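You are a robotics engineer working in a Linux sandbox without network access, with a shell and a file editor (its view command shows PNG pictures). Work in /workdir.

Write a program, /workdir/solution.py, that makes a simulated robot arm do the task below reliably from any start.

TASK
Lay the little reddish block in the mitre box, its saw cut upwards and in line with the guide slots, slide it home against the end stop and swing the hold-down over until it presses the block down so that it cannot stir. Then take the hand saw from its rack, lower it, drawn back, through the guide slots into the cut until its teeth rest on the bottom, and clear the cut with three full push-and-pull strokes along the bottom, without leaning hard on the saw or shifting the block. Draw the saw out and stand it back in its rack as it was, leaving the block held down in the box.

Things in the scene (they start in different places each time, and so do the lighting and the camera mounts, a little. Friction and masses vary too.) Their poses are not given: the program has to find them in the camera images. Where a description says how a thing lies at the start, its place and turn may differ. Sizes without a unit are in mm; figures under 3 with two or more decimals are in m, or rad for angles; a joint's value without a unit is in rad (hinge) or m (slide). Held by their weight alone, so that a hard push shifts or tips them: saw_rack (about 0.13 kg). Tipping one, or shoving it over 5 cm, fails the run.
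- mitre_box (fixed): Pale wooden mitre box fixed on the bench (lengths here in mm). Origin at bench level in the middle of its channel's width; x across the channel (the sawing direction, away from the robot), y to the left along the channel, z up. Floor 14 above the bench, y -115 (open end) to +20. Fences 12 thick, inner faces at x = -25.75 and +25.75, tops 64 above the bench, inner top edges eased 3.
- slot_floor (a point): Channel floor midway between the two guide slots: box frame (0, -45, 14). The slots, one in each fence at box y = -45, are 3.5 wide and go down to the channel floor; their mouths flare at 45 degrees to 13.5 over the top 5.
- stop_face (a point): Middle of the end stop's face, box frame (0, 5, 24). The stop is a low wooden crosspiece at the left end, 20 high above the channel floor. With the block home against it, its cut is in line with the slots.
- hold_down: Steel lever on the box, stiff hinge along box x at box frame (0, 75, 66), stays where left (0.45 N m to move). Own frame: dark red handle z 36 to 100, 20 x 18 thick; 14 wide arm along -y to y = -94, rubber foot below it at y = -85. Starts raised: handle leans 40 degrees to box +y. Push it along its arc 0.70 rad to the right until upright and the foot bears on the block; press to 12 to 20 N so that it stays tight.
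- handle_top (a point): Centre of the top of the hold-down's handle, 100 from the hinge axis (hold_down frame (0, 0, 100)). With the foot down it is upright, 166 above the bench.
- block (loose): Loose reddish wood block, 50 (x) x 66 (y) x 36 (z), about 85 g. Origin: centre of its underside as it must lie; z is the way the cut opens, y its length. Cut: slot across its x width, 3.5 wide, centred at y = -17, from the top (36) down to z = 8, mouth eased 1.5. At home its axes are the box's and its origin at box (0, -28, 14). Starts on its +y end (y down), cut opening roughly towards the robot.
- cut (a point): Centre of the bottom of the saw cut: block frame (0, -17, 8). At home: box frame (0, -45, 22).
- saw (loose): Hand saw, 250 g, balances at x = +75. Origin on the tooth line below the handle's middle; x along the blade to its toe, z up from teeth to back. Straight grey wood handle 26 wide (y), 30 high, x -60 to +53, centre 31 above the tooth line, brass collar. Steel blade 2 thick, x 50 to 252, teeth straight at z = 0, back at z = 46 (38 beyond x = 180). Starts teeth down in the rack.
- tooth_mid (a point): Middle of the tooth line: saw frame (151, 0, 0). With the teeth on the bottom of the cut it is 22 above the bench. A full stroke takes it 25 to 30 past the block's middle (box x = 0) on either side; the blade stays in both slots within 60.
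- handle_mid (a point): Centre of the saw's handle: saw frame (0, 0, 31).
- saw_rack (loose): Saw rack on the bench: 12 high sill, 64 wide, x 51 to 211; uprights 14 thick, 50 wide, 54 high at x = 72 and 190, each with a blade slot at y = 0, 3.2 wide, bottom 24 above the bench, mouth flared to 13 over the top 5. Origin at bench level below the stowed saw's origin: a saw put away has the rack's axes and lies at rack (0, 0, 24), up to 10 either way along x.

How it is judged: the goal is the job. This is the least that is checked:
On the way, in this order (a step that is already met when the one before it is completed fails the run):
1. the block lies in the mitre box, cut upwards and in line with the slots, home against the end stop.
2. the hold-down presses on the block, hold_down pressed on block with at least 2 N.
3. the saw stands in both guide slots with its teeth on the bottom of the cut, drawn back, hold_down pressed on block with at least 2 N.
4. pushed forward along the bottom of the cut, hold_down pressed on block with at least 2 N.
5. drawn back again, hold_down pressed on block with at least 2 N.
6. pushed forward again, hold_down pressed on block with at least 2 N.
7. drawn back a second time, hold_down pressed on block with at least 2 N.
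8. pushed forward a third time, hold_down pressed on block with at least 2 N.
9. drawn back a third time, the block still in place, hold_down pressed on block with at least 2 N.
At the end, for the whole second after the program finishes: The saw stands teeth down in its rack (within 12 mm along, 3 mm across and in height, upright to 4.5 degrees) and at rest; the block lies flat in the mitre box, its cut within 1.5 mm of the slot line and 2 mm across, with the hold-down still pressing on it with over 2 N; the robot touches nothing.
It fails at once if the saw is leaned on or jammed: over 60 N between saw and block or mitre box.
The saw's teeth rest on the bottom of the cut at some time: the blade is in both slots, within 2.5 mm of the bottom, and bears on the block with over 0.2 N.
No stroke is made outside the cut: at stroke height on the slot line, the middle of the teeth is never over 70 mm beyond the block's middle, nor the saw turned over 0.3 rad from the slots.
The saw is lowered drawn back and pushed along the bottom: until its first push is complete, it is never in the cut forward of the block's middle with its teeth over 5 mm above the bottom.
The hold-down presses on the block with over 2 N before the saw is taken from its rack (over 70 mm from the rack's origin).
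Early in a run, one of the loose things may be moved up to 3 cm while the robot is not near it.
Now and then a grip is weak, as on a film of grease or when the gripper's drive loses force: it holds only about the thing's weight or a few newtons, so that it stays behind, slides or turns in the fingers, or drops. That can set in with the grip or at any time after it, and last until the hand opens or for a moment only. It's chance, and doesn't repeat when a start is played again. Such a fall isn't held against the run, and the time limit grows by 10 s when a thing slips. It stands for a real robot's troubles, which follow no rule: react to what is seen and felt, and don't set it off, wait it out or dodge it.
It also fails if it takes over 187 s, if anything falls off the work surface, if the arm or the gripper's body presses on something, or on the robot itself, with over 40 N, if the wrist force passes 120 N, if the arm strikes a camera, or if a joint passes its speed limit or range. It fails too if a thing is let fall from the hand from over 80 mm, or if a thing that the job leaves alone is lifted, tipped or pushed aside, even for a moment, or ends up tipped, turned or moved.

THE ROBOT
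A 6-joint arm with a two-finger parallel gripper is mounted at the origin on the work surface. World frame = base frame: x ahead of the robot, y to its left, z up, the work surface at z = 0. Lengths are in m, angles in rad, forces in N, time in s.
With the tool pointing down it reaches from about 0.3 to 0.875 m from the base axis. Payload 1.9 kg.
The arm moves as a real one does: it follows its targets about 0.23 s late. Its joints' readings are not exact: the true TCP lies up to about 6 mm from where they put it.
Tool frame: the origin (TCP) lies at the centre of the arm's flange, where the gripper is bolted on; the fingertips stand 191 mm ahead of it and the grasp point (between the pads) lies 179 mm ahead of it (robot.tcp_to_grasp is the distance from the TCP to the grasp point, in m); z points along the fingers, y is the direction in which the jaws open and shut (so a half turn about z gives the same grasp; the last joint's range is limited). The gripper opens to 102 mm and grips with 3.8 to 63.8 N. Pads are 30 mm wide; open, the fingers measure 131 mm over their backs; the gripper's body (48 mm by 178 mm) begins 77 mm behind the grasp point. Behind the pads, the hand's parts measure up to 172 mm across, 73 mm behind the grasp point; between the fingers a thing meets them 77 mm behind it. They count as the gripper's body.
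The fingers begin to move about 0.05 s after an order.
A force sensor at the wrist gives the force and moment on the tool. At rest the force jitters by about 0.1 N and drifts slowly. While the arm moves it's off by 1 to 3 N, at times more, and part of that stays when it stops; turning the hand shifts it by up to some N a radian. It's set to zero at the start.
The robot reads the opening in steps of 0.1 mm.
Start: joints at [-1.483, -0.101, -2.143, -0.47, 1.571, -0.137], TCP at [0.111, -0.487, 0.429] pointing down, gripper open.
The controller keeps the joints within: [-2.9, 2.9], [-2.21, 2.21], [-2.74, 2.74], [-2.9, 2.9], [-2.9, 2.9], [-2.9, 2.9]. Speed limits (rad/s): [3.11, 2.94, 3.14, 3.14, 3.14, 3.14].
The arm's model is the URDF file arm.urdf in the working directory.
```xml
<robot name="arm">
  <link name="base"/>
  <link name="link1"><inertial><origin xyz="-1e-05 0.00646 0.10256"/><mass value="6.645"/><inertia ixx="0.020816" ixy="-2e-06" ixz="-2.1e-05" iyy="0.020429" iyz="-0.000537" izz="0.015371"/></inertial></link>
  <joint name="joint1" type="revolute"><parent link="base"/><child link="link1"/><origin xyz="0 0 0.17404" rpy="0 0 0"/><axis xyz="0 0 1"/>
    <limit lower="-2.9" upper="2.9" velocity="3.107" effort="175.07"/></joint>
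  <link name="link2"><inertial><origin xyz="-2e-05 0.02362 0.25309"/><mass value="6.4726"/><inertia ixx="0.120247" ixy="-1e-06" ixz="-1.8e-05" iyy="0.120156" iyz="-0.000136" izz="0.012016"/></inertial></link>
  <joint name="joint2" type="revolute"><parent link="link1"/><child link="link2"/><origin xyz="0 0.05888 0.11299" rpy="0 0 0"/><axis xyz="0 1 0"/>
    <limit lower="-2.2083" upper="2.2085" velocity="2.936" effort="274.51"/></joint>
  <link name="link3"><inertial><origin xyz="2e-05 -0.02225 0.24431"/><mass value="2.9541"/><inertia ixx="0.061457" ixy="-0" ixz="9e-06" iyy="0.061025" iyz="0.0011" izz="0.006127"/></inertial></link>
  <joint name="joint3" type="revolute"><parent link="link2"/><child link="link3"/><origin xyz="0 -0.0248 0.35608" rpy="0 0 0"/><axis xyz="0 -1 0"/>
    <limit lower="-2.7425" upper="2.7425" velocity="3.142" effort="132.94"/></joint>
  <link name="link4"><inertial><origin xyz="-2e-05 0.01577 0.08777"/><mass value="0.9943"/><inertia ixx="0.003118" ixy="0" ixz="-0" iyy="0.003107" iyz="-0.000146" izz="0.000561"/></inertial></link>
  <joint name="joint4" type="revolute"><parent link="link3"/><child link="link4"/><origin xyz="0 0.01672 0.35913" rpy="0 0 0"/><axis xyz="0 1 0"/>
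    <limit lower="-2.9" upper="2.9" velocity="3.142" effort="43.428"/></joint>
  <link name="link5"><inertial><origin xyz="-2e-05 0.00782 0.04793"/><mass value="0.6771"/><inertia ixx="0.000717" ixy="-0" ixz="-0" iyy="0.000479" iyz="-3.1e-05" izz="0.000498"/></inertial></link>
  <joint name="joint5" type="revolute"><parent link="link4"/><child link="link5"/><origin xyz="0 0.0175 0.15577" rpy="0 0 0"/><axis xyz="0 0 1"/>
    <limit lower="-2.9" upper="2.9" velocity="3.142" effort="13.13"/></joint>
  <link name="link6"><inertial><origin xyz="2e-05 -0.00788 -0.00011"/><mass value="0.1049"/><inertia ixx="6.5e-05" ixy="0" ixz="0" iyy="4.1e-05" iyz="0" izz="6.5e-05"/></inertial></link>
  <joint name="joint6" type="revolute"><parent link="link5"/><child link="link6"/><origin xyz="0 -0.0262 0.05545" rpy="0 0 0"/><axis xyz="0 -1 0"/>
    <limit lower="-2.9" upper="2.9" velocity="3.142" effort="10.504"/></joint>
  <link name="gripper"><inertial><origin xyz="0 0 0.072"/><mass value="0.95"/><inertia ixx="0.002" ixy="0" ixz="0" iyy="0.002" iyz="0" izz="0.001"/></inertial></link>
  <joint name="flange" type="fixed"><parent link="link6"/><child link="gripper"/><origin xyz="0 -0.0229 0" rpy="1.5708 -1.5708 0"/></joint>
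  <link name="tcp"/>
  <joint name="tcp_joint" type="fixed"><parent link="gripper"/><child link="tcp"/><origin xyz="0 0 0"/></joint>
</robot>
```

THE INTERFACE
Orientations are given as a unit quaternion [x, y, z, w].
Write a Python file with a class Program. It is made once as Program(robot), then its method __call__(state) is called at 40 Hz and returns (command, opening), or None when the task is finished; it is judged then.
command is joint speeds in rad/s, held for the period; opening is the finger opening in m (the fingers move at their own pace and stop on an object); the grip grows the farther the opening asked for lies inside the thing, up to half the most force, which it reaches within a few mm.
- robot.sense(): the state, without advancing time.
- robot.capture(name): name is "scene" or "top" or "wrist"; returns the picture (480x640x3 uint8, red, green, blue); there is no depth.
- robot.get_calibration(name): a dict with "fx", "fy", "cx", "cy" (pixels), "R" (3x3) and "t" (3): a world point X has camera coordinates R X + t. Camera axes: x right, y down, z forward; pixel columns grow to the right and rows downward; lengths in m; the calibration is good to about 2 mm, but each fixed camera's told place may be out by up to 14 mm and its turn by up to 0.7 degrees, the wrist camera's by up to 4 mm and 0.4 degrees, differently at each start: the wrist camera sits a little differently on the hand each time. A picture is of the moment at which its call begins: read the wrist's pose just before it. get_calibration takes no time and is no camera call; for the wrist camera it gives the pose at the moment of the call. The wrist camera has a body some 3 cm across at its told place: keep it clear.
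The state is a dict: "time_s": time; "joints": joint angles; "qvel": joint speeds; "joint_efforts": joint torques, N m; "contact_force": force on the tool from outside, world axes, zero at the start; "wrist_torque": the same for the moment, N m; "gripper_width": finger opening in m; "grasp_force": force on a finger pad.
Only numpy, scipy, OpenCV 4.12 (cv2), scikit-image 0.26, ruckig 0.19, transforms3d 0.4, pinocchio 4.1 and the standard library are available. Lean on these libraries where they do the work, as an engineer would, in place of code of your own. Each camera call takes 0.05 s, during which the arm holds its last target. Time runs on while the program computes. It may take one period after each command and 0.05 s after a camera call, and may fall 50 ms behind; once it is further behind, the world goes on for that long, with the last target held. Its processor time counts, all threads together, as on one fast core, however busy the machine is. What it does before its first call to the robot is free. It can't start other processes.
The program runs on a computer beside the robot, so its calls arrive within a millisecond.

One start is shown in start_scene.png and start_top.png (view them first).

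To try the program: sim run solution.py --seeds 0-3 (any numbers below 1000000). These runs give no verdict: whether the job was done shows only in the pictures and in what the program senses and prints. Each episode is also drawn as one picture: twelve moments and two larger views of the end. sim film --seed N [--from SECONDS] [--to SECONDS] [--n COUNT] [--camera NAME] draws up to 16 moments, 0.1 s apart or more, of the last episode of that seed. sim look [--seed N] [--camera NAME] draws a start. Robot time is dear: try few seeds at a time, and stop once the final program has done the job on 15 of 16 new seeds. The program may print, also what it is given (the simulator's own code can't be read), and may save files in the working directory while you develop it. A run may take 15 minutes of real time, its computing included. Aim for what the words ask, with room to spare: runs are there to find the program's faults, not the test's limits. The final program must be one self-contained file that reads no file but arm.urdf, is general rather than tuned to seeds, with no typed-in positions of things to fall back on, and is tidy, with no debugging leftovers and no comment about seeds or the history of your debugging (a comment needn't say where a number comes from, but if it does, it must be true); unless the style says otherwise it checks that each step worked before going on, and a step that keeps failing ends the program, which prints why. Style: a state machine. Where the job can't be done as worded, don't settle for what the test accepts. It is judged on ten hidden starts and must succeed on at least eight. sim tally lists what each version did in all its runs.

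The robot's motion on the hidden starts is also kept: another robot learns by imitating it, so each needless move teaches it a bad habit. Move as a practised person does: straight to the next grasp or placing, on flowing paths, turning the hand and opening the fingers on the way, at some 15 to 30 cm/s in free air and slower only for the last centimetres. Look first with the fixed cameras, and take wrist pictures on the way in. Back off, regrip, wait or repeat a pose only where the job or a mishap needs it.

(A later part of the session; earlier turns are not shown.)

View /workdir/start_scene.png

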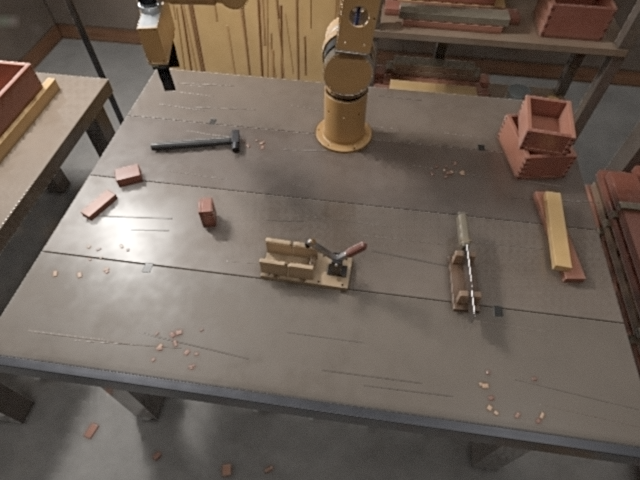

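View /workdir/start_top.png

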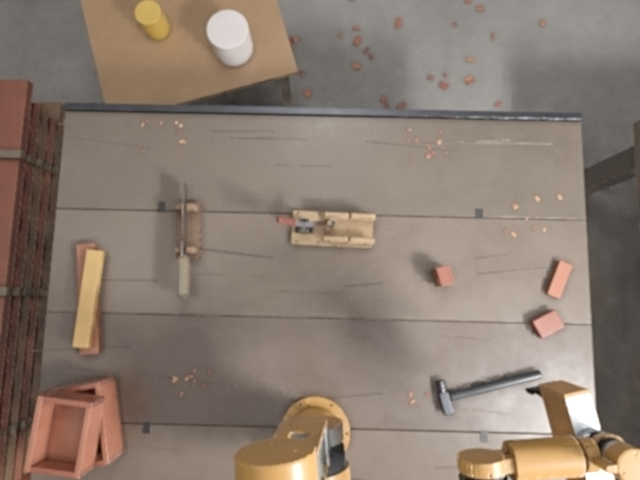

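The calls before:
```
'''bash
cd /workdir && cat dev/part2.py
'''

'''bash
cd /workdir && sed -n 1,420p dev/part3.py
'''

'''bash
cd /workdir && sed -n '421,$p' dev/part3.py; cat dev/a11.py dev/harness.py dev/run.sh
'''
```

```text


# -------------------------------------------------------------------- motion

FAST, BRISK = 0.28, 0.16
SPIN = 1.3


class Stroke:
    """A straight shift and turn of the hand that speeds up and slows down smoothly."""

    def __init__(self, shift, turn, speed, duration):
        self.shift, self.turn, self.time = shift, turn, 0.0
        cruise = max(norm(shift) / speed, norm(turn) / SPIN, DT)
        self.ramp = min(0.6, max(np.sqrt(0.4 * cruise), duration / 2))
        self.cruise = max(cruise, self.ramp, duration - self.ramp)

    @property
    def left(self):
        return self.cruise + self.ramp - self.time

    @property
    def done(self):
        def ramped(t):
            u = np.clip(t / self.ramp, 0, 1)
            return self.ramp * (u ** 3 - u ** 4 / 2) + max(t - self.ramp, 0)

        return (ramped(self.time) - ramped(self.time - self.cruise)) / self.cruise


class Arm:
    """Kinematics, and the joint speeds that take the hand along the sum of its strokes.

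    A stroke begun before the last one has ended rounds the corner between them,
    or corrects the aim without a stop.
    """

    LEAD = 0.10          # seconds of the arm's lag that the command makes up for
    FOLDED = -2.61       # elbow angle beyond which the hand starts to swing wide
    EASY_SPEED, TOP_SPEED = 1.8, 2.6

    def __init__(self):
        self.model = pin.buildModelFromUrdf("arm.urdf")
        self.data = self.model.createData()
        self.frame = self.model.getFrameId("tcp")
        self.limits = self.model.upperPositionLimit - 0.03
        self.strokes, self.ease = [], 1.0
        self.joints = self.sent = self.origin = None

    def start(self, joints, tcp_to_grasp):
        self.model.frames[self.frame].placement *= pin.SE3(pose(Z * tcp_to_grasp))
        self.joints, self.sent = joints.copy(), joints.copy()
        self.origin = self.hand_at(joints)

    def hand_at(self, joints):
        pin.framesForwardKinematics(self.model, self.data, joints)
        return self.data.oMf[self.frame].homogeneous

    def solve(self, hand, joints, steps):
        """Joints near the given ones that put the hand there, and the error that is left.

        Rather than fold the elbow against its stop, the hand swings a little wide of the base.
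        """
        for _ in range(steps):
            now = self.hand_at(joints)
            fold = max(self.FOLDED - joints[2], 0.0)
            error = np.r_[hand[:3, 3] - now[:3, 3], turn_between(now, hand), 4 * fold ** 2]
            if norm(error) < 1e-6:
                break
            J = pin.computeFrameJacobian(self.model, self.data, joints, self.frame, pin.LOCAL_WORLD_ALIGNED)
            J = np.vstack([J, (0, 0, 8 * fold, 0, 0, 0)])
            weighted = J.T * (1, 1, 6, 1, 1, 1, 1)
            step = np.linalg.solve(weighted @ J + 1e-5 * np.eye(6), weighted @ error)
            joints = np.clip(joints + step / max(1, np.abs(step).max() / 0.3), -self.limits, self.limits)
        return joints, norm(error[:6])

    def joints_for(self, hand):
        """Joints for a pose, or None if it is out of range or puts the wrist at the bench or the base."""
        bearing = heading(apply(hand, -Z * 0.2))
        twist = (bearing - heading(np.cross(Z, hand[:3, 1])) + np.pi) % (2 * np.pi) - np.pi
        guess = np.array([bearing, 0.5, -1.9, -0.83, np.pi / 2, np.clip(twist, -2.5, 2.5)])
        joints, error = self.solve(hand, guess, 20)
        wrist = self.data.oMi[4].translation
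        good = (error < 5e-4 and np.all(np.abs(joints) < self.limits - 0.02) and joints[2] < -0.55
                and 0.3 < joints[4] < 2.84 and wrist[2] > 0.095 and norm(wrist[:2]) > 0.125)
        return joints if good else None

    def _with(self, shares):
        T = self.origin
        for stroke, share in zip(self.strokes, shares):
            T = pose(T[:3, 3] + share * stroke.shift, rot(share * stroke.turn) @ T[:3, :3])
        return T

    @property
    def aim(self):
        """Where the hand is told to be now."""
        return self._with(s.done for s in self.strokes)

    @property
    def goal(self):
        """Where the hand will be when all strokes have ended."""
        return self._with(itertools.repeat(1.0))

    @property
    def time_left(self):
        return max((s.left for s in self.strokes), default=0.0)

    def move(self, hand, speed=FAST, duration=0.0):
        goal = self.goal
        turns = [turn_between(goal, hand)]
        joints = self.joints_for(hand) if norm(turns[0]) > 0.4 else None
        if joints is not None:
            change = joints - self.joints
            yaw = Z * (change[0] - change[5])
            if norm(yaw) > 2.5:     # turn the way that the last joint's range allows
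                turns = [turn_between(goal, pose(rotation=rot(-yaw)) @ hand), yaw]
        main = Stroke(hand[:3, 3] - goal[:3, 3], turns.pop(), speed, duration)
        self.strokes += [Stroke(np.zeros(3), turn, speed, main.left) for turn in turns] + [main]

    def move_by(self, offset, speed=FAST):
        self.move(shifted(self.goal, offset), speed)

    def nudge(self, shift, turn=(0, 0, 0)):
        self.origin = pose(self.origin[:3, 3] + shift, rot(turn) @ self.origin[:3, :3])

    def halt(self):
        self.origin, self.strokes = self.aim, []

    def command(self, pace):
        for stroke in self.strokes:
            stroke.time += DT * pace * self.ease
        while self.strokes and self.strokes[0].left <= 0:
            self.origin = self._with([1.0])
            self.strokes.pop(0)
        joints, _ = self.solve(self.aim, self.joints, 4)
        haste = np.abs(joints - self.joints).max() / DT / self.EASY_SPEED
        self.ease = np.clip(self.ease + 0.2 * (1 - haste), 0.3, 1.0)
        wanted = np.clip(joints + (joints - self.joints) * self.LEAD / DT, -self.limits, self.limits)
        speeds = (wanted - self.sent) / DT
        speeds /= max(1, np.abs(speeds).max() / self.TOP_SPEED)
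        self.joints, self.sent = joints, self.sent + speeds * DT
        return speeds
```

```text


# ------------------------------------------------------------------- the job

DOWN = rot(X * np.pi)                      # hand pointing down, jaws along y, camera towards +x
WIDE_OPEN = 102 * MM
RAISED = 0.70                              # lean of the hold-down's handle at the start
BLOCK_HOME = pose(mm(0, -28, 32))          # this and the next two are in the box's frame
BLOCK_LAID = pose(mm(0, -108.5, 32))       # at the open end, with the fingers just outside the fences
SPARE_PLACE = mm(0, -215, 0)               # where a block that lies wrong is turned over
SAW_HOLD = mm(26, 0, 31)                   # the front of the handle, close to the saw's balance
SAW_WEIGHT = 2.45
HALF_STROKE = 28 * MM
BALANCED = 56 * MM                         # pushed so far, the saw stands in the cut unheld


def grip_at(point, jaws, fingers):
    return pose(point, np.c_[np.cross(jaws, fingers), jaws, fingers])


def end_grip(degrees, jaws=-X):
    """The hand, in the block's frame, holding its -y end; the fingers slant from +y towards -z.

    Held so, the block goes down between the fences while the fingers stay outside their open end.
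    """
    return grip_at(mm(0, -28.5, 2), jaws, rot(-X * np.radians(degrees)) @ Y)


def block_size_in(grip):
    return np.abs(grip[:3, 1]) @ mm(50, 66, 36)


def tilt_of(hand):
    return np.arccos(np.clip(-hand[2, 2], -1, 1))


def saw_in_cut(box, travel):
    """The saw with its teeth on the bottom and their middle `travel` past the block's middle."""
    return box @ pose(mm(-151, -45, 22) + X * travel)


class Mishap(Exception):
    """A step did not work; `state` is the one that puts it right, or None if none can."""

    def __init__(self, why, state=None):
        super().__init__(why)
        self.state = state


class Program:
    """Each state is a generator that yields once a control period and returns the next state.

    survey > fetch_block > lay_block > slide_home > clamp > fetch_saw > enter_cut > clear_cut
    > stow_saw > leave_saw.  The other states are entered only after a mishap.
    """

    MOST_FAILURES, MOST_VISITS = 4, 10      # per state

    def __init__(self, robot):
        self.arm = Arm()
        self.robot = robot
        self.sensed = robot.sense()
        self.arm.start(np.array(self.sensed["joints"]), robot.tcp_to_grasp)
        self.opening, self.pace = WIDE_OPEN, 1.0
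        self.loads, self.zero = deque(maxlen=12), np.zeros(6)
        self.camera_errors = dict.fromkeys(("top", "scene", "wrist"), np.eye(4))
        self.not_clutter = {}                          # per fixed camera: where nothing else is red
        self.box = self.block = self.rack = None       # poses, as far as they are known
        self.lean = RAISED
        self.saw_grip = None                           # the hand in the saw's frame
        self.saw_offset = 0.0                          # where along its rack the saw stood
        self.holding = self.held = None                # the shape in the hand and its pose there
        self.grip_width = self.collar = self.block_place = None
        self.toe_up = False                            # whether a slipped saw may have turned toe up
        self.strokes_left = 3
        self.machine = self.run()

    def __call__(self, state):
        self.sensed = state
        self.loads.append(np.r_[state["contact_force"], state["wrist_torque"]])
        if next(self.machine, "ended") == "ended":
            return None
        return self.arm.command(self.pace), self.opening

    def run(self):
        state, visits, failures = self.survey, Counter(), Counter()
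        while state:
            self.say(state.__name__)
            visits[state] += 1
            try:
                if visits[state] > self.MOST_VISITS:
                    raise Mishap("the job is going round in circles")
                state = yield from self.watched(state())
            except Mishap as mishap:
                self.say(mishap)
                yield from self.brake()
                failures[state] += 1
                if mishap.state is None or failures[state] >= self.MOST_FAILURES:
                    self.say(f"giving up in {state.__name__}: {mishap}")
                    return
                state = mishap.state
        self.say("job done")

    def watched(self, steps):
        """Run a state, breaking it off if the hand strikes something or loses what it holds."""
        while True:
            try:
                next(steps)
            except StopIteration as end:
                return end.value
            yield
            if norm(self.loads[-1][:3] - self.loads[0][:3]) > 30 and norm(self.loads[-1][:3]) > 30:
                self.arm.halt()
                raise Mishap("the hand struck something")
            if self.holding and self.width < self.grip_width - 5 * MM:
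                lost, self.holding = self.holding, None
                if lost is BLOCK:
                    raise Mishap("the block left the fingers", self.seek_block)
                raise Mishap("the saw left the fingers", self.seek_saw)

    def say(self, text):
        print(f"{self.sensed['time_s']:6.2f} s  {text}")

    # Senses

    @property
    def hand(self):
        return self.arm.hand_at(np.array(self.sensed["joints"]))

    @property
    def width(self):
        return self.sensed["gripper_width"]

    @property
    def fixtures(self):
        return [(BOX, self.box), (LEVER, lever_pose(self.box, self.lean))]

    @property
    def saw_home(self):
        return self.rack @ pose(mm(0, 0, 24) + X * self.saw_offset)

    def outlook(self, name="wrist"):
        """A camera's present view, without a picture."""
        calibration = self.robot.get_calibration(name)
        camera = inv(pose(calibration["t"], calibration["R"])) @ self.camera_errors[name]
        return View(None, calibration, camera, hand_parts(self.hand, self.width))

    def look(self, name="wrist"):
        self.sensed = self.robot.sense()
        view = self.outlook(name)
        view.image = self.robot.capture(name)
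        return view

    def tare(self):
        self.zero = np.mean(list(self.loads)[-5:], axis=0)

    def load(self):
        """Force and moment on the hand since the last tare."""
        return np.split(np.mean(list(self.loads)[-2:], axis=0) - self.zero, 2)

    def push_on(self, direction, point=(0, 0, 0)):
        """Force along a direction at a point of the hand's frame, told from the steadier moment."""
        lever = np.cross(self.hand[:3, :3] @ (point + Z * self.robot.tcp_to_grasp), direction)
        return self.load()[1] @ lever / (lever @ lever)

    def upthrust(self):
        """Upward force on the hand; small readings are taken for drift and slowly tared away."""
        force = self.load()[0][2]
        if force < 1:
            self.zero[2] += 0.05 * force
        return force

    def refit_box(self, view, radius, screens=()):
        """Correct the box's pose by a wrist picture; returns whether the box was recognised."""
        box, _ = search_edges(view, BOX, level(self.box), radius, screens=screens)
        box, _ = search_edges(view, BOX, box, 4 * MM, np.linspace(-0.03, 0.03, 5), screens)
        box, support = fit_shape(view, BOX, box, NEAR_BENCH, [(LEVER, lever_pose(box, self.lean)), *screens],
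                                 reach=5)
        self.dbg("box", view, BOX, box, support)
        if support > 0.35:
            self.box = box
        return support > 0.35

    def refit_block(self, view, radius):
        """Correct the pose of the block, which may have been slid and turned but not tipped."""
        guesses = [match_block(view, p, (self.block[:3, :3], self.block[2, 3]))[0] for p in red_patches(view, 1500)]
        guesses = [T for T in guesses if norm(T[:3, 3] - self.block[:3, 3]) < radius] + [self.block]
        fits = [fit_shape(view, BLOCK, T, NEAR_BENCH, self.fixtures, RED_EDGE) for T in guesses]
        block, support = max(fits, key=lambda fit: fit[1])
        self.dbg("block", view, BLOCK, block, support)
        if support > 0.4:
            self.block = like(block, self.block)
        return support > 0.4

    def block_in_channel(self, view, least_evidence=0.2):
        """Whether the block lies cut up in the channel, near where it is thought to; corrects its pose."""
        y = apply(inv(self.box), self.block[:3, 3])[1]
        fits = [fit_in_channel(view, self.box, y + dy, self.fixtures) for dy in (0, -6 * MM)]
        self.block, support = max(fits, key=lambda fit: fit[1])
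        self.dbg("chan %.2f" % cut_evidence(view, self.block, self.fixtures), view, BLOCK, self.block, support, self.box)
        return support > 0.4 and cut_evidence(view, self.block, self.fixtures) > least_evidence

    def block_sits_right(self, view):
        expected = self.hand @ self.held
        block, support = fit_shape(view, BLOCK, expected, [0.002, 3e-4, 0.002, 0.002, 0.03, 0.002], (),
                                   RED_EDGE, self.hand[:3, :3])
        self.dbg("held", view, BLOCK, block, support, expected)
        sideways = np.cross((block - expected)[:3, 3], unit((expected - view.camera)[:3, 3]))
        return (support > 0.4 and norm(sideways) < 3 * MM and norm((block - expected)[:3, 3]) < 5 * MM
                and norm(turn_between(expected, block)) < 0.06)

    def check_held_block(self, view):
        if not self.block_sits_right(view):
            raise Mishap("the block slipped in the fingers", self.put_block_down)

    def refit_rack(self, view, shape, radius, screens=()):
        yaws = np.linspace(-4, 4, 7) * radius
        rack = shifted(level(self.rack), Z * (self.box - self.rack)[2, 3])
        rack, _ = search_edges(view, shape, rack, radius, yaws, screens)
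        rack, support = fit_shape(view, shape, rack, NEAR_BENCH, screens, reach=6)
        self.dbg("rack", view, shape, rack, support)
        if support > 0.35:
            self.rack = rack
        return support > 0.35

    def check_held_saw(self, view):
        """The collar moves in the picture whether the saw slides or turns between the fingers."""
        shift = collar_shift(view, self.hand @ self.held, 25 * MM)
        self.dbg("collar %s %s" % (shift and round(shift * 1e3, 2), np.array(collar_shift.dbg)), view, SAW, self.hand @ self.held, 0, self.box)
        if shift is None or abs(shift - self.collar) > 1.1 * MM:
            self.toe_up = shift is not None and shift < self.collar
            raise Mishap("the saw slipped in the fingers", self.rest_saw)

    # Moves

    def wait(self, seconds):
        for _ in range(round(seconds / DT)):
            yield

    def travel(self, until=0.0):
        """Go on until the strokes under way have only so many seconds left."""
        while self.arm.time_left > until:
            yield

    def brake(self):
        while self.arm.strokes and self.pace > 0:
            self.pace -= 0.125
            yield
        self.arm.halt()
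        self.pace = 1.0

    def grasp(self, shape, grip, size):
        """Shut the fingers; returns whether they stopped on something of this size."""
        self.opening = max(size - 15 * MM, 0)
        widths = deque(maxlen=3)
        for period in range(40):
            yield
            widths.append(self.width)
            if period > 4 and np.ptp(widths) < 0.25 * MM:
                break
        if abs(self.width - size) < 2.5 * MM:
            self.holding, self.held, self.grip_width = shape, inv(grip), self.width
        return self.holding is shape

    def release(self, gap):
        self.holding, self.opening = None, min(self.width + gap, WIDE_OPEN)
        yield from self.wait(0.15)

    def feel_towards(self, target, direction, resistance, speed, creep=0.008, overrun=0.008, give=None):
        """Advance, slowing to a creep at the hand pose where contact is expected, until the resistance is 1.

        The strokes under way must be in free air: the sensor is tared until they end.  Returns how
        far beyond the target the hand stopped, or None if it met nothing.
        """
        rate, held_up = 0.0, 0
        while (ahead := (target - self.arm.goal)[:3, 3] @ direction) > -overrun:
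            if self.arm.strokes:
                self.tare()
            elif give:
                give()
            share = 0 if self.arm.strokes else resistance()
            held_up = held_up + 1 if share >= 1 else 0
            if held_up > (20 if give and ahead > 6 * MM else 0):       # a chamfer gets time to guide
                self.dbg("beyond %.1f" % ((self.hand - target)[:3, 3] @ direction * 1e3))
                return (self.hand - target)[:3, 3] @ direction
            if held_up:
                speed = min(speed, 0.025)
            allowed = creep if held_up else min(speed, creep + 5 * max(ahead - 1.5 * MM, 0))
            rate = min(allowed * np.clip(1.3 - share, 0.3, 1), rate + 0.3 * DT)
            self.arm.nudge(direction * rate * DT)
            yield
        self.dbg("beyond: nothing met")
        return None

    def give_way(self, direction, point):
        """Yield a little to a sideways force on a point of the thing held."""
        force = self.push_on(direction, apply(self.held, point))
        self.arm.nudge(direction * np.clip(force - np.clip(force, -0.3, 0.3), -8, 8) * MM * DT)

    # Choosing grips

    def hand_fits(self, hand, width):
        parts = [*hand_parts(hand, width), (WRIST, hand)]
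        return (self.arm.joints_for(hand) is not None and self.arm.joints_for(shifted(hand, Z * 0.015)) is not None
                and clearance(parts, [*self.fixtures, (STOWED_SAW, self.rack)]) > 1 * MM)

    def effort(self, hand):
        return tilt_of(hand) + 0.3 * norm(turn_between(self.arm.goal, hand))

    def grip_for_box(self, block):
        """The easiest grip with which the block can go straight into the box, if there is one."""
        grips = [end_grip(degrees) for degrees in (30, 34, 38, 44, 55, 66)] + [end_grip(d, X) for d in (35, 50, 65, 80)]
        for grip in sorted(grips, key=lambda g: self.effort(block @ g) + 0.3 * g[0, 1]):
            if (tilt_of(block @ grip) < 1.1 and self.hand_fits(block @ grip, 70 * MM)
                    and self.hand_fits(self.box @ BLOCK_LAID @ grip, 62 * MM)):
                return grip
        return None

    def grip_for_turning(self):
        """A grip with which to put the block on the spare place, best cut up or on its +y end, and that pose."""
        upwards = self.block[2, :3]
        grips = [grip_at((upwards - jaws * (upwards @ jaws)) * rise, jaws, rot(jaws * k * np.pi / 12) @ np.roll(jaws, 1))
                 for jaws in (X, -X, Y, -Y, Z, -Z) for k in range(24) for rise in (7 * MM, 20 * MM, 31 * MM)]
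        grips = [g for g in grips if tilt_of(self.block @ g) < 1.1 and BLOCK.contains(g[None, :3, 3])[0]]
        rests = [(FLAT, 0), (ON_END, 0.4), (ON_SIDE, 3)]
        rests += [((rot(X * np.pi) @ R, height), 3) for R, height in (FLAT, ON_END, ON_SIDE)]
        places = [(self.box @ pose(SPARE_PLACE + Z * height, rot(Z * k * np.pi / 4) @ R), toil)
                  for (R, height), toil in rests for k in range(8)]
        options = []
        for grip in grips:
            pick = self.block @ grip
            if self.hand_fits(pick, block_size_in(grip) + 20 * MM):
                effort = self.effort(pick)
                options += [(effort + toil + tilt_of(place @ grip) ** 2 + 0.2 * norm(turn_between(self.block, place))
                             + 0.2 * norm(turn_between(place, self.box)), toil, grip, place)
                            for place, toil in places if tilt_of(place @ grip) < 1.1]
        for _, toil, grip, place in sorted(options, key=lambda option: option[0]):
            if (self.hand_fits(place @ grip, block_size_in(grip) + 20 * MM)
                    and (toil > 1 or self.grip_for_box(place) is not None)):
                return grip, place
        raise Mishap("the block lies where the hand cannot take it")

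    def grip_for_saw(self, saw):
        """Straight down on the handle, or leaning away from the base if the elbow needs the room."""
        places = [saw, saw_in_cut(self.box, -HALF_STROKE - 8 * MM)]
        places += [shifted(T, Z * 0.04) for T in places]
        for degrees in range(0, 36, 5):
            grip = pose(SAW_HOLD, rot(Y * np.radians(degrees)) @ DOWN)
            if all(self.arm.joints_for(T @ grip) is not None for T in places):
                return grip
        raise Mishap("the arm cannot reach to saw there")

    # States of the job

    def survey(self):
        """Find the things in the fixed cameras, and the wrist camera's place from the fingers it sees."""
        top, scene, wrist = map(self.look, ("top", "scene", "wrist"))
        self.box, self.rack, self.block = find_box(top), find_stowed_saw(top), find_standing_block(top, scene)
        if self.rack is None:
            self.rack = find_stowed_saw(scene)
        yield
        for name, thing in (("mitre box", self.box), ("saw", self.rack), ("block", self.block)):
            if thing is None:
                raise Mishap(f"the {name} is not to be seen", self.survey)
        wrist.camera = inv(self.hand) @ wrist.camera
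        mount, support = calibrate_mount(wrist, self.width)
        self.dbg("mount %.2f %s" % (support, (inv(wrist.camera) @ mount)[:3, 3] * 1e3))
        if support < 0.6:
            raise Mishap("the wrist camera does not show the fingers as they should be", self.survey)
        self.camera_errors["wrist"] = inv(wrist.camera) @ mount
        for name, view in (("top", top), ("scene", scene)):
            red = np.uint8(view.redness > 0.05)
            cv2.circle(red, view.project(self.block[:3, 3]).astype(int).tolist(), 30, 0, -1)
            self.not_clutter[name] = cv2.dilate(red, np.ones((5, 5))) == 0
        return self.fetch_block

    def fetch_block(self):
        def approach():
            hand = self.block @ grip
            drawn_back = shifted(hand, Z * 0.03 - hand[:3, 2] * 0.05)
            return shifted(hand, Z * 0.07) if self.arm.joints_for(drawn_back) is None else drawn_back

        grip, self.block_place = self.grip_for_box(self.block), None
        if grip is None:
            grip, self.block_place = self.grip_for_turning()
        self.opening = WIDE_OPEN
        self.arm.move(approach())
        for until in (0.75, 0.35, 0.1, 0.1):
            yield from self.travel(until)
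            while self.arm.time_left > 0.1 and not self.outlook().sees(apply(self.block, BLOCK.corners[0])).all():
                yield
            expected = self.block
            if self.refit_block(self.look(), 0.07):
                self.arm.move(approach(), duration=self.arm.time_left)
                if self.arm.time_left < 0.4 and norm((self.block - expected)[:3, 3]) < 8 * MM:
                    break
        else:
            raise Mishap("the block is not where it was seen", self.seek_block)
        if self.arm.joints_for(self.block @ grip) is None:
            raise Mishap("the block has moved out of reach of this grip", self.fetch_block)
        yield from self.travel(0.35)
        self.opening = block_size_in(grip) + 20 * MM
        self.arm.move(self.block @ grip, BRISK)
        yield from self.travel()
        if not (yield from self.grasp(BLOCK, grip, block_size_in(grip))):
            raise Mishap("the fingers missed the block", self.seek_block)
        self.arm.move_by(Z * 0.085)
        yield from self.travel(0.3 if self.near_box(self.block) else 0.45)
        return self.lay_block if self.block_place is None else self.turn_block

    def near_box(self, T):
        return BOX.distance(apply(inv(self.box), T[None, :3, 3]))[0] < 0.09

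    def lay_block(self):
        """Turn the block cut up on the way, and lower it between the fences at their open end."""
        def above(height):
            return shifted(self.box @ BLOCK_LAID @ inv(self.held), Z * height)

        rough = self.box
        self.arm.move(above(0.085))
```

```text
        seen = False
        for until in (0.45, 0.1, 0.1, 0.1):
            yield from self.travel(until)
            view, expected, seen_before = self.look(), self.box, seen
            self.check_held_block(view)
            seen = self.refit_box(view, 0.008 if seen else 0.035, [(BLOCK, self.hand @ self.held)])
            self.arm.move(above(0.061 if seen else 0.075), duration=until + 0.15)
            if seen and seen_before and norm((self.box - expected)[:3, 3]) < 4 * MM:
                break
        else:
            raise Mishap("the mitre box is not where it was seen", self.lay_block)
        self.rack = shifted(self.rack, (self.box - rough)[:3, 3])      # the top camera was out by as much
        yield from self.travel(0.25)
        beyond = yield from self.feel_towards(above(0), -Z, lambda: self.upthrust() / 3, 0.07, 0.006, 0.003,
                                              lambda: self.give_way(self.box[:3, 0], mm(0, 0, -10)))
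        if beyond is not None and beyond < -5 * MM:
            if not self.block_sits_right(self.look()):
                yield from self.release(12 * MM)
                raise Mishap("the block slipped between the fences", self.seek_block)
            self.arm.move(above(0.07), BRISK)
            yield from self.travel()
            raise Mishap("the block caught on the way down", self.lay_block)
        self.block = self.box @ BLOCK_LAID
        yield from self.release(12 * MM)
        self.arm.move(self.behind_block(self.block, 12 * MM), BRISK)
        yield from self.travel(0.15)
        if not self.block_in_channel(self.look(), -np.inf):            # the palm may hide the cut from here
            raise Mishap("the block does not lie flat in the channel", self.seek_block)
        return self.slide_home

    def behind_block(self, block, gap):
        """The hand with the edge of its shut fingers so far behind the block in the channel."""
        y = apply(inv(self.box), block[:3, 3])[1] - gap
        jaws = X if self.arm.goal[:3, 1] @ self.box[:3, 0] > 0.9 else -X
        return self.box @ pose(mm(0, -51.3, 36) + Y * y, end_grip(68, jaws)[:3, :3])

    def slide_home(self):
        """Push the block with shut fingers until the end stop is felt."""
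        along = self.box[:3, 1]
        self.opening = 0.0
        while self.width > 15 * MM:
            yield
        self.tare()
        beyond = yield from self.feel_towards(self.behind_block(self.box @ BLOCK_HOME, 0), along,
                                              lambda: self.push_on(-along) / 5, 0.12, 0.01)
        self.arm.move_by(-along * 0.012, BRISK)
        yield from self.wait(0.1)
        if beyond is None or beyond < -4 * MM:
            raise Mishap("the block did not reach the end stop", self.seek_block)
        self.block = self.box @ BLOCK_HOME
        return self.clamp

    def behind_handle(self, lean, gap=0.0):
        """The hand with the back of a shut finger so far from the top of the hold-down's handle."""
        corner = apply(lever_pose(np.eye(4), lean), mm(0, 9, 100))
        return self.box @ pose(corner + mm(0, 9.5, -2) + Y * gap, DOWN)

    def clamp(self):
        """Pass over the box, checking the block, and push the hold-down's handle over from the far side."""
        def pressure():
            return self.push_on(self.box[:3, 1], mm(0, 0, 10))

        self.arm.move_by(Z * 0.15, 0.2)
        yield from self.travel(0.85)
        self.arm.move(self.box @ pose(mm(0, -70, 186), DOWN))
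        yield from self.travel(1.1)
        self.arm.move(shifted(self.behind_handle(RAISED, 12 * MM), Z * 0.051), 0.22)
        yield from self.wait(0.85)
        view = self.look()
        self.refit_box(view, 0.008, [(BLOCK, self.block)])
        if not self.block_in_channel(view) or (inv(self.box @ BLOCK_HOME) @ self.block)[1, 3] < -1.2 * MM:
            raise Mishap("the cut is not in line with the slots", self.seek_block)
        yield from self.travel(0.45)
        self.arm.move(self.behind_handle(RAISED, 5 * MM), BRISK)
        yield from self.travel()
        self.tare()
        swing = Stroke(X * 0.1 * RAISED, np.zeros(3), 0.08, 0)
        while swing.left > 0.1 and pressure() < 15:
            swing.time += DT
            lean = RAISED + 0.05 - swing.done * (RAISED + 0.03)
            self.arm.nudge((self.behind_handle(min(lean, RAISED), 0.1 * max(lean - RAISED, 0)) - self.arm.aim)[:3, 3])
            yield
        beyond = yield from self.feel_towards(self.behind_handle(0), -self.box[:3, 1], lambda: pressure() / 17.3,
                                              0.02, 0.012, 0.015)
        yield from self.wait(0.1)
        self.dbg("press %.1f %s" % (pressure(), self.load()[0] @ self.box[:3, :3]))
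        self.arm.move_by(self.box[:3, 1] * 0.025, BRISK)
        yield from self.travel(0.35)
        if beyond is None or abs(beyond) > 6 * MM:
            raise Mishap("the hold-down did not come down on the block")
        self.lean = 0.0
        return self.fetch_saw

    def fetch_saw(self):
        def above(height):
            return self.saw_home @ self.saw_grip @ pose(-Z * height)

        self.saw_grip = self.grip_for_saw(self.saw_home)
        self.arm.move(above(0.1))
        yield from self.wait(0.6)
        self.opening = 0.08
        yield from self.travel(0.35)
        if not self.refit_rack(self.look(), STOWED_SAW, 0.045):
            raise Mishap("the saw is not where it was seen", self.fetch_saw)
        self.arm.move(above(0.1), duration=0.35)
        yield from self.travel(0.4)
        self.arm.move(above(0), BRISK)
        yield from self.travel(0.6)
        view = self.look()
        seen = self.refit_rack(view, RACK, 0.006, [(SAW, self.saw_home)])
        shift = collar_shift(view, self.saw_home, 20 * MM)
        self.dbg("offset %s" % shift)
        if not seen or shift is None:
            raise Mishap("the saw is not where it was seen", self.fetch_saw)
        self.saw_offset += shift
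        self.opening = 0.044
        yield from self.grasp_saw(self.saw_home)
        return self.enter_cut

    def grasp_saw(self, saw):
        self.arm.move(saw @ self.saw_grip, BRISK, 0.4)
        yield from self.travel()
        if not (yield from self.grasp(SAW, self.saw_grip, 26 * MM)):
            raise Mishap("the fingers missed the saw", self.seek_saw)
        self.collar, self.toe_up = collar_shift(self.look(), self.hand @ self.held, 25 * MM), False
        self.dbg("collar %s" % self.collar)
        if self.collar is None or abs(self.collar) > 3 * MM:
            raise Mishap("the saw does not sit right in the fingers", self.rest_saw)

    def carry(self, until):
        """Travel with the saw, looking at it whenever a jolt or a slack grip is felt."""
        calm = 0
        while self.arm.time_left > until:
            calm += 1
            jolt = norm((self.loads[-1] - self.loads[-2])[3:]) > 0.1
            if calm > 6 and (jolt or self.sensed["grasp_force"] < 24):
                self.check_held_saw(self.look())
                calm = 0
            yield

    def lift_saw_towards(self, hand):
        """Draw the saw up out of its slots and take it over the hold-down, until it can start down."""
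        top = self.box[2, 3] + 0.22
        self.arm.move_by(Z * 0.045, 0.12)
        yield from self.travel(0.45)
        self.arm.move_by(Z * (top - self.arm.goal[2, 3]))
        yield from self.wait(0.15)
        self.check_held_saw(self.look())
        yield from self.wait(0.15)
        self.arm.move(shifted(hand, Z * (top - hand[2, 3])))
        yield from self.carry(0.6)
        self.check_held_saw(self.look())

    def lower_saw(self, saw, force, speed, creep=0.006):
        """Lower the saw to this pose, letting slots guide it sideways, until it bears with the force."""
        return (yield from self.feel_towards(
            saw @ self.saw_grip, -Z, lambda: self.upthrust() / force, speed, creep, 5 * MM,
            lambda: self.give_way(saw[:3, 1], mm(156, 0, 10))))

    def enter_cut(self):
        """Lower the saw, drawn back, through the guide slots until its teeth rest on the bottom."""
        saw = saw_in_cut(self.box, -HALF_STROKE)
        if not self.is_over(saw):
            yield from self.lift_saw_towards(saw @ self.saw_grip)
        self.arm.move(shifted(saw @ self.saw_grip, Z * 0.058), duration=1.0)
        yield from self.carry(0.25)
        self.check_held_saw(self.look())
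        beyond = yield from self.lower_saw(saw, 1.7, 0.045)
        self.check_held_saw(self.look())
        if beyond is not None and beyond < -20 * MM:
            raise Mishap("the saw caught on the way into the cut", self.enter_cut)
        if beyond is None or beyond < -4 * MM:
            self.toe_up = beyond is None
            raise Mishap("the saw does not lie level on the bottom of the cut", self.rest_saw)
        return self.clear_cut

    def is_over(self, saw):
        """Whether the hand is in the plane of a saw at this pose, and about over its handle."""
        x, y, _ = apply(inv(saw), self.hand[:3, 3]) - SAW_HOLD
        return abs(x) < 0.1 and abs(y) < 4 * MM and abs(turn_between(saw @ self.saw_grip, self.hand)[2]) < 0.03

    def saw_to(self, travel, speed=0.1, play=1 * MM, most=22):
        """One pass along the bottom with a light pressure on the teeth; returns whether it went freely."""
        forwards, sunk = self.box[:3, 0], 0.0
        self.arm.move_by(forwards * ((saw_in_cut(self.box, travel) @ self.saw_grip - self.arm.goal)[:3, 3] @ forwards), speed)
        while self.arm.strokes:
            force = self.load()[0]
            if norm(force) > most:
                self.arm.halt()
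                self.arm.nudge(forwards * ((self.hand - self.arm.aim)[:3, 3] @ forwards))
                return False
            self.give_way(self.box[:3, 1], apply(inv(self.hand @ self.held) @ self.box, mm(0, -45, 35)))
            sink = np.clip(sunk + (2.0 - force[2]) * 0.7 * play * DT, -play, 1 * MM) - sunk
            sunk += sink
            self.arm.nudge(-Z * sink)
            yield
        return True

    def clear_cut(self):
        while self.strokes_left:
            for travel in (HALF_STROKE, -HALF_STROKE):
                if not (yield from self.saw_to(travel)):
                    raise Mishap("the saw jams in the cut", self.enter_cut)
                self.check_held_saw(self.look())
            self.strokes_left -= 1
        return self.stow_saw

    def stow_saw(self):
        def above(height):
            return shifted(self.saw_home @ self.saw_grip, Z * height)

        if not self.is_over(self.saw_home):
            yield from self.lift_saw_towards(above(0))
        self.arm.move(above(0.05), duration=1.15)
        for until, radius in ((0.65, 0.04), (0.25, 0.006)):
            yield from self.carry(until)
            view = self.look()
            self.check_held_saw(view)
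            seen = self.refit_rack(view, RACK, radius, [(SAW, self.hand @ self.held)])
            self.arm.move(above(0.047), duration=0.3)
        if not seen:
            raise Mishap("the rack is not where it was", self.stow_saw)
        yield from self.travel(0.25)
        beyond = yield from self.lower_saw(self.saw_home, 2.0, 0.045, 0.008)
        if beyond is not None and beyond < -5 * MM:
            raise Mishap("the saw caught on the way into the rack", self.stow_saw if beyond < -20 * MM else self.rest_saw)
        return self.leave_saw

    def leave_saw(self):
        yield from self.release(30 * MM)
        self.arm.move_by(Z * 0.08)
        yield from self.travel()
        view = self.look()
        self.refit_rack(view, RACK, 0.006, [(SAW, self.saw_home)])
        saw, support = fit_shape(view, SAW, self.saw_home, NEAR_BENCH, [(RACK, self.rack)])
        along = collar_shift(view, self.saw_home, 25 * MM)
        self.dbg("stowed %s" % along, view, SAW, saw, support, self.rack)
        if support < 0.4 or along is None or abs(along) > 8 * MM or abs((inv(self.rack) @ saw)[1, 3]) > 3.5 * MM:
            raise Mishap("the saw does not stand right in its rack", self.seek_saw)
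        return None

    # States after a mishap

    def turn_block(self):
        """Put the held block on the spare place, lying so that it can be taken for the box."""
        place = self.block_place @ inv(self.held)
        self.arm.move(shifted(place, Z * 0.085))
        yield from self.travel(0.25)
        self.check_held_block(self.look())
        yield from self.feel_towards(place, -Z, lambda: self.upthrust() / 4, 0.1, overrun=0.003)
        yield from self.release(20 * MM)
        self.block = self.block_place
        self.arm.move_by(Z * 0.08)
        yield from self.travel(0.3)
        return self.fetch_block

    def put_block_down(self):
        """Set a block that has slipped down on the bench, clear of the box."""
        hand = self.arm.goal
        if tilt_of(hand) > 0.8:
            hand = pose(hand[:3, 3], rot(unit(np.cross(hand[:3, 2], -Z)) * (tilt_of(hand) - 0.8)) @ hand[:3, :3])
        while self.near_box(hand):
            hand = shifted(hand, -self.box[:3, 1] * 0.02)
        self.arm.move(hand, BRISK)
        yield from self.travel(0.1)
        yield from self.feel_towards(shifted(hand, Z * (0.03 - hand[2, 3])), -Z, lambda: self.upthrust() / 4, 0.04,
                                     overrun=0.003)
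        yield from self.release(30 * MM)
        return self.seek_block

    def seek_block(self):
        """Find the block after it was lost, whichever way up it lies."""
        self.holding, spot = None, self.hand[:3, 3] * (1, 1, 0) + Z * 0.03
        self.opening = min(self.width + 6 * MM, WIDE_OPEN)
        self.arm.move_by(Z * max(0.19 - self.arm.goal[2, 3], 0.01), BRISK)
        yield from self.travel()
        self.opening = WIDE_OPEN
        views = {name: self.look(name) for name in self.not_clutter}
        spots = [view.on_level(p.mean(axis=0), 0.03) for name, view in views.items()
                 for p in blobs((view.redness > 0.13) & self.not_clutter[name], 50)]
        spot = min(filter(within_reach, spots), key=lambda p: norm(p - spot), default=spot)
        looks, aside = [], -self.box[:3, 1] * 0.08
        for _ in range(3):
            outwards = unit(spot * (1, 1, 0))
            place = (spot + aside - 0.02 * outwards) * (1, 1, 0)
            place *= np.clip(norm(place), 0.36, 0.8) / norm(place)
            self.arm.move(pose(place + Z * 0.19, rot(Z * heading(outwards)) @ DOWN))
            yield from self.travel()
            view = self.look()
            if self.near_box(pose(spot)):
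                self.refit_box(view, 0.03)
            block = block_lying_anyhow(view, spot, self.box, self.fixtures)
            if block is None:
                raise Mishap("the block is not to be seen", self.seek_block)
            looks.append((view, block))
            options = [block @ pose(rotation=R) for R in HALF_TURNS]
            marks = [sum(cut_evidence(v, like(b, T), self.fixtures) for v, b in looks) for T in options]
            self.block, spot = options[np.argmax(marks)], block[:3, 3]
            self.dbg("found %s" % np.array(marks), view, BLOCK, self.block, 0, self.box)
            if max(marks) > max(sorted(marks)[-2], 0) + 0.2:
                break
            side = unit(block[:3, 0 if abs(block[2, 0]) < 0.7 else 2] * (1, 1, 0))   # the cut shows in the sides
            aside = 0.12 * side * np.sign(side @ outwards)
        else:
            raise Mishap("the block's cut is not to be seen", self.seek_block)
        in_box = inv(self.box) @ self.block
        if norm(turn_between(in_box, BLOCK_HOME)) > 0.06 or norm((in_box - BLOCK_HOME)[::2, 3]) > 4 * MM:
            return self.fetch_block
        self.opening = 0.0
        self.arm.move(shifted(self.behind_block(self.block, 12 * MM), Z * 0.07))
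        yield from self.travel(0.2)
        self.arm.move(self.behind_block(self.block, 12 * MM), BRISK)
        yield from self.travel()
        return self.slide_home

    def free_strip(self):
        """The nearest pose, to the left or right of the held saw, in which it can stand on the bench."""
        saw = level(self.arm.goal @ self.held)
        saw[2, 3] = self.box[2, 3]
        strip = np.array([mm(x, y, 12) for x in range(-70, 330, 10) for y in (-10, 10)])
        for offset in sorted(np.arange(-0.4, 0.4, 0.01), key=abs):
            T = saw @ pose(Y * offset)
            T = T @ pose(X * max(0.39 - norm(T[:2, 3]), 0))
            gaps = [shape.distance(apply(inv(S) @ T, strip)).min() for shape, S in ((BOX, self.box), (RACK, self.rack))]
            if min(gaps) > 20 * MM and clearance(hand_parts(T @ self.saw_grip, 0.04), self.fixtures) > 5 * MM:
                return T, abs(offset)
        raise Mishap("there is no room to rest the saw")

    def stand_saw_on_bench(self):
        """Lay a drooping saw's teeth on the bench, drawing back at first so that its toe does not dig in."""
        yield from self.wait(0.2)
        shift = collar_shift(self.look(), self.hand @ self.held, 25 * MM)
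        hanging = 0.25 if shift is None or shift > 3 * MM else 0.11      # the toe, at most, below the hand
        saw, distance = self.free_strip()
        hand, outwards = saw @ self.saw_grip, saw[:3, 0]
        sides = [apply(inv(lever_pose(self.box, 0)), T[:3, 3])[1] for T in (hand, self.hand)]
        hurdle = 0.01 if distance < 5 * MM else 0.17 if sides[0] * sides[1] < 0 else 0.09
        height = max(hanging + hurdle, self.hand[2, 3])
        self.arm.move_by(Z * (height - self.arm.goal[2, 3]), 0.1)
        yield from self.travel(0.2)
        self.arm.move(shifted(hand, outwards * 0.16 + Z * (height - hand[2, 3])), BRISK)
        for ahead, up in ((0.16, 0.22), (0.06, 0.165), (0, 0.1)):
            yield from self.travel(0.35)
            self.arm.move(shifted(hand, outwards * ahead + Z * min(up, height - hand[2, 3])), 0.12)
        yield from self.travel(0.3)
        yield from self.feel_towards(shifted(hand, Z * 0.015), -Z, lambda: self.upthrust() / 12, 0.06, 0.012, 0.016)
        return saw

    def rest_saw(self):
        """Rest a saw that has slipped, in the slots it is over or else on the bench, and grip it afresh."""
        in_cut, in_rack = self.is_over(saw_in_cut(self.box, 0)), self.is_over(self.saw_home)
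        if self.toe_up and self.strokes_left == 3:
            in_cut = False          # the first push must go along the bottom
        if in_cut or in_rack:
            saw = saw_in_cut(self.box, BALANCED) if in_cut else self.saw_home
            if self.hand[2, 3] > (saw @ self.saw_grip)[2, 3] + 5 * MM:
                yield from self.wait(0.2)
                self.tare()
                yield from self.lower_saw(shifted(saw, Z * 5 * MM), 8.0, 0.03, 0.01)
        else:
            saw = yield from self.stand_saw_on_bench()
        if in_cut:
            for short, speed in ((12 * MM, 0.04), (0, 0.012), (0, 0.012)):
                slid = collar_shift(self.look(), self.hand @ self.held, 45 * MM) or 0.0
                if not (yield from self.saw_to(BALANCED - short - max(slid, -10 * MM), speed, 6 * MM, 15)):
                    break
        yield from self.release(20 * MM if in_cut or in_rack else 12 * MM)
        yield from self.wait(0.25)
        shift = collar_shift(self.look(), saw, 60 * MM)
        self.dbg("rested %s %s %s" % (in_cut, in_rack, shift))
        if shift is None:
            raise Mishap("the saw is not between the fingers", self.seek_saw)
        if in_rack and not self.strokes_left and abs(shift) < 4 * MM:
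            return self.leave_saw
        self.tare()
        self.zero[2] -= SAW_WEIGHT
        yield from self.grasp_saw(saw @ pose(X * shift))
        if in_cut:
            yield from self.saw_to(-HALF_STROKE, 0.05, 2 * MM)
            return self.clear_cut
        return self.enter_cut if self.strokes_left else self.stow_saw

    def seek_saw(self):
        """Take hold of a saw that was left standing in the rack or the cut, perhaps tipped on to its handle."""
        self.holding, self.opening = None, 0.07
        self.arm.move_by(Z * (0.14 - self.arm.goal[2, 3]), BRISK)
        yield from self.travel()
        view = self.look()
        guesses = []
        for saw, edge in ((self.saw_home, 80), *((saw_in_cut(self.box, x * MM), 126 - x) for x in (-28, 28))):
            pivot = pose(X * edge * MM)
            tipping = np.arcsin((saw[2, 3] + 16 * MM) / ((edge + 60) * MM))
            guesses += [saw, saw @ pivot @ pose(rotation=rot(-Y * tipping)) @ inv(pivot)]
        screens = [(RACK, self.rack), *self.fixtures]
        fits = [fit_shape(view, SAW, T @ pose(X * shift), [0.001] * 3 + [0.01] * 3, screens)
                for T in guesses if (shift := collar_shift(view, T, 60 * MM)) is not None]
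        for T, support in fits: self.dbg("saw?", view, SAW, T, support, self.box)
        saw, support = max(fits, key=lambda fit: fit[1], default=(None, 0))
        if support < 0.45:
            raise Mishap("the saw has fallen over")
        self.saw_grip = self.grip_for_saw(saw)
        self.arm.move(shifted(saw @ self.saw_grip, Z * 0.05), BRISK)
        yield from self.travel(0.3)
        yield from self.grasp_saw(saw)
        upright = self.saw_home if self.is_over(self.saw_home) else saw_in_cut(self.box, 0)
        self.arm.move(upright @ pose(X * (inv(upright) @ saw)[0, 3] + Z * 8 * MM) @ self.saw_grip, 0.04)
        yield from self.travel()
        return self.rest_saw
import sys,glob,time;sys.path.insert(0,'dev')
from show import mk,pickle
from full import *
np.set_printoptions(precision=1,suppress=True,linewidth=170)
class R:
    tcp_to_grasp=.1794
    def sense(s): return dict(joints=np.array([-1.483, -0.101, -2.143, -0.47, 1.571, -0.137]),gripper_width=.102)
Program.dbg=lambda s,*a:setattr(s,'sup',a[4])
rng=np.random.default_rng(1);U=rng.uniform;P=Program(R());N=Counter();TT={}
def pert(T,r,a,c=np.zeros(3)):
    th=U(0,7);m=apply(T,c);return pose(m+np.array([np.cos(th),np.sin(th),0])*r*U(.5,1),rot(Z*U(-a,a)))@pose(-m)@T
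for fn in sorted(glob.glob('dev/data/[rtf]*_*.pkl')):
    d=pickle.load(open(fn,'rb'))
    if not isinstance(d['fits'][0][2],str): continue
    L=d['log'];dips=[round(s['time_s'],1) for a,s,b in zip(L,L[3:],L[6:]) if all(1<x['grasp_force']<28 and x['gripper_width']>.02 for x in(a,s,b))]
    if dips and '/t' not in fn: print('dips',fn,dips[0],dips[-1])
    F=lambda n,sh=None:[f for f in d['fits'] if f[0]==n and sh in(None,f[2])]
    jobs=[('block',F('block')[0],F('block')[1][3]),('box',F('box')[0],F('box')[1][3])]
    if len(F('rack'))>3: jobs+=[('stowed',F('rack')[0],F('rack')[1][3]),('rack',F('rack')[-3],F('rack')[-2][3])]
    for k,f,T in jobs:
        V=d['views'][f[1]]
        for i in range(6):
            v=mk(V);P.box=d['box'];t=time.time()
            if k=='block': P.block=pert(T,.05,.3);ok=P.refit_block(v,.07);E=P.block
            if k=='box': P.box=pert(T,.026,.02);ok=P.refit_box(v,.035,[(BLOCK,F('held')[0][3])]);E=P.box
            if k=='stowed': P.rack=pert(T,.037,.1,X*.13);ok=P.refit_rack(v,STOWED_SAW,.045);E=P.rack
            if k=='rack': P.rack=pert(T,.03,.1,X*.13);ok=P.refit_rack(v,RACK,.04,[(SAW,[g[3] for g in d['fits'] if g[1]==f[1]][0])]);E=P.rack
            TT.setdefault(k,[]).append(time.time()-t)
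            e=norm((E-T)[:3,3])*1e3,np.degrees(norm(turn_between(E,T)));N[k]+=1
            if not ok or e[0]>3.5 or e[1]>1.2: print(fn,k,ok,'%.2f'%P.sup,np.array(e));N[k,ok]+=1
print(N,{k:np.round(np.max(v),3) for k,v in TT.items()})


import pickle, uuid, traceback
_Base = Program
class Program(_Base):
    def __init__(self, robot):
        self._log, self._fits, self._views, self._said = [], [], [], []
        super().__init__(robot)
    def say(self, text):
        self._said.append((self.sensed['time_s'], str(text))); super().say(text)
    def look(self, name="wrist"):
        v = super().look(name)
        self._views.append(dict(name=name, image=v.image, camera=v.camera, focal=v.focal, centre=v.centre, state=self.sensed, hand=self.hand)); v._id = len(self._views) - 1
        return v
    def dbg(self, name, view=None, shape=None, T=None, support=0, ref=None):
        if view is None: return print("      %5.2f %s" % (self.sensed['time_s'], name))
        self._fits.append((name, view._id, [k for k, v in globals().items() if v is shape][0], T, support))
        E = T if ref is None else inv(ref) @ T
        print("      %5.2f %-10s %.2f" % (self.sensed['time_s'], name, support), (E[:3, 3] * 1e3).round(1), np.degrees(pin.log3(E[:3, :3].copy())).round(2))
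    def __call__(self, state):
        try:
            out = super().__call__(state)
        except Exception:
            print(traceback.format_exc()); out = None
        if out is not None and 'tamper' in globals():
            out = tamper(self, out)
        self._log.append(dict(state, hand=self.hand, aim=self.arm.aim, zero=self.zero, cmd=None if out is None else out[0]))
        if out is None:
            fn = '/workdir/dev/data/tmp_%s.pkl' % uuid.uuid4().hex[:8]
            pickle.dump(dict(log=self._log, fits=self._fits, views=self._views, said=self._said, box=self.box), open(fn, 'wb')); print('FILE', fn)
        return out
np.set_printoptions(suppress=True, precision=3)
#!/bin/bash
# usage: run.sh program seeds tag ; renames the dumps to dev/data/<tag>_<seed>.pkl
cd /workdir; sim run $1 --seeds $2 > dev/last.txt 2>&1; cat dev/last.txt >> dev/all_runs.txt
python3 - $3 <<'P'
import re,os,sys
seed=None
for l in open('/workdir/dev/last.txt'):
    m=re.match(r'seed (\d+):',l)
    if m: seed=m[1]
    m=re.search(r'FILE (\S+)',l)
    if m and os.path.exists(m[1]): os.rename(m[1],f'/workdir/dev/data/{sys.argv[1]}_{seed}.pkl')
P
grep -v FILE dev/last.txt
```

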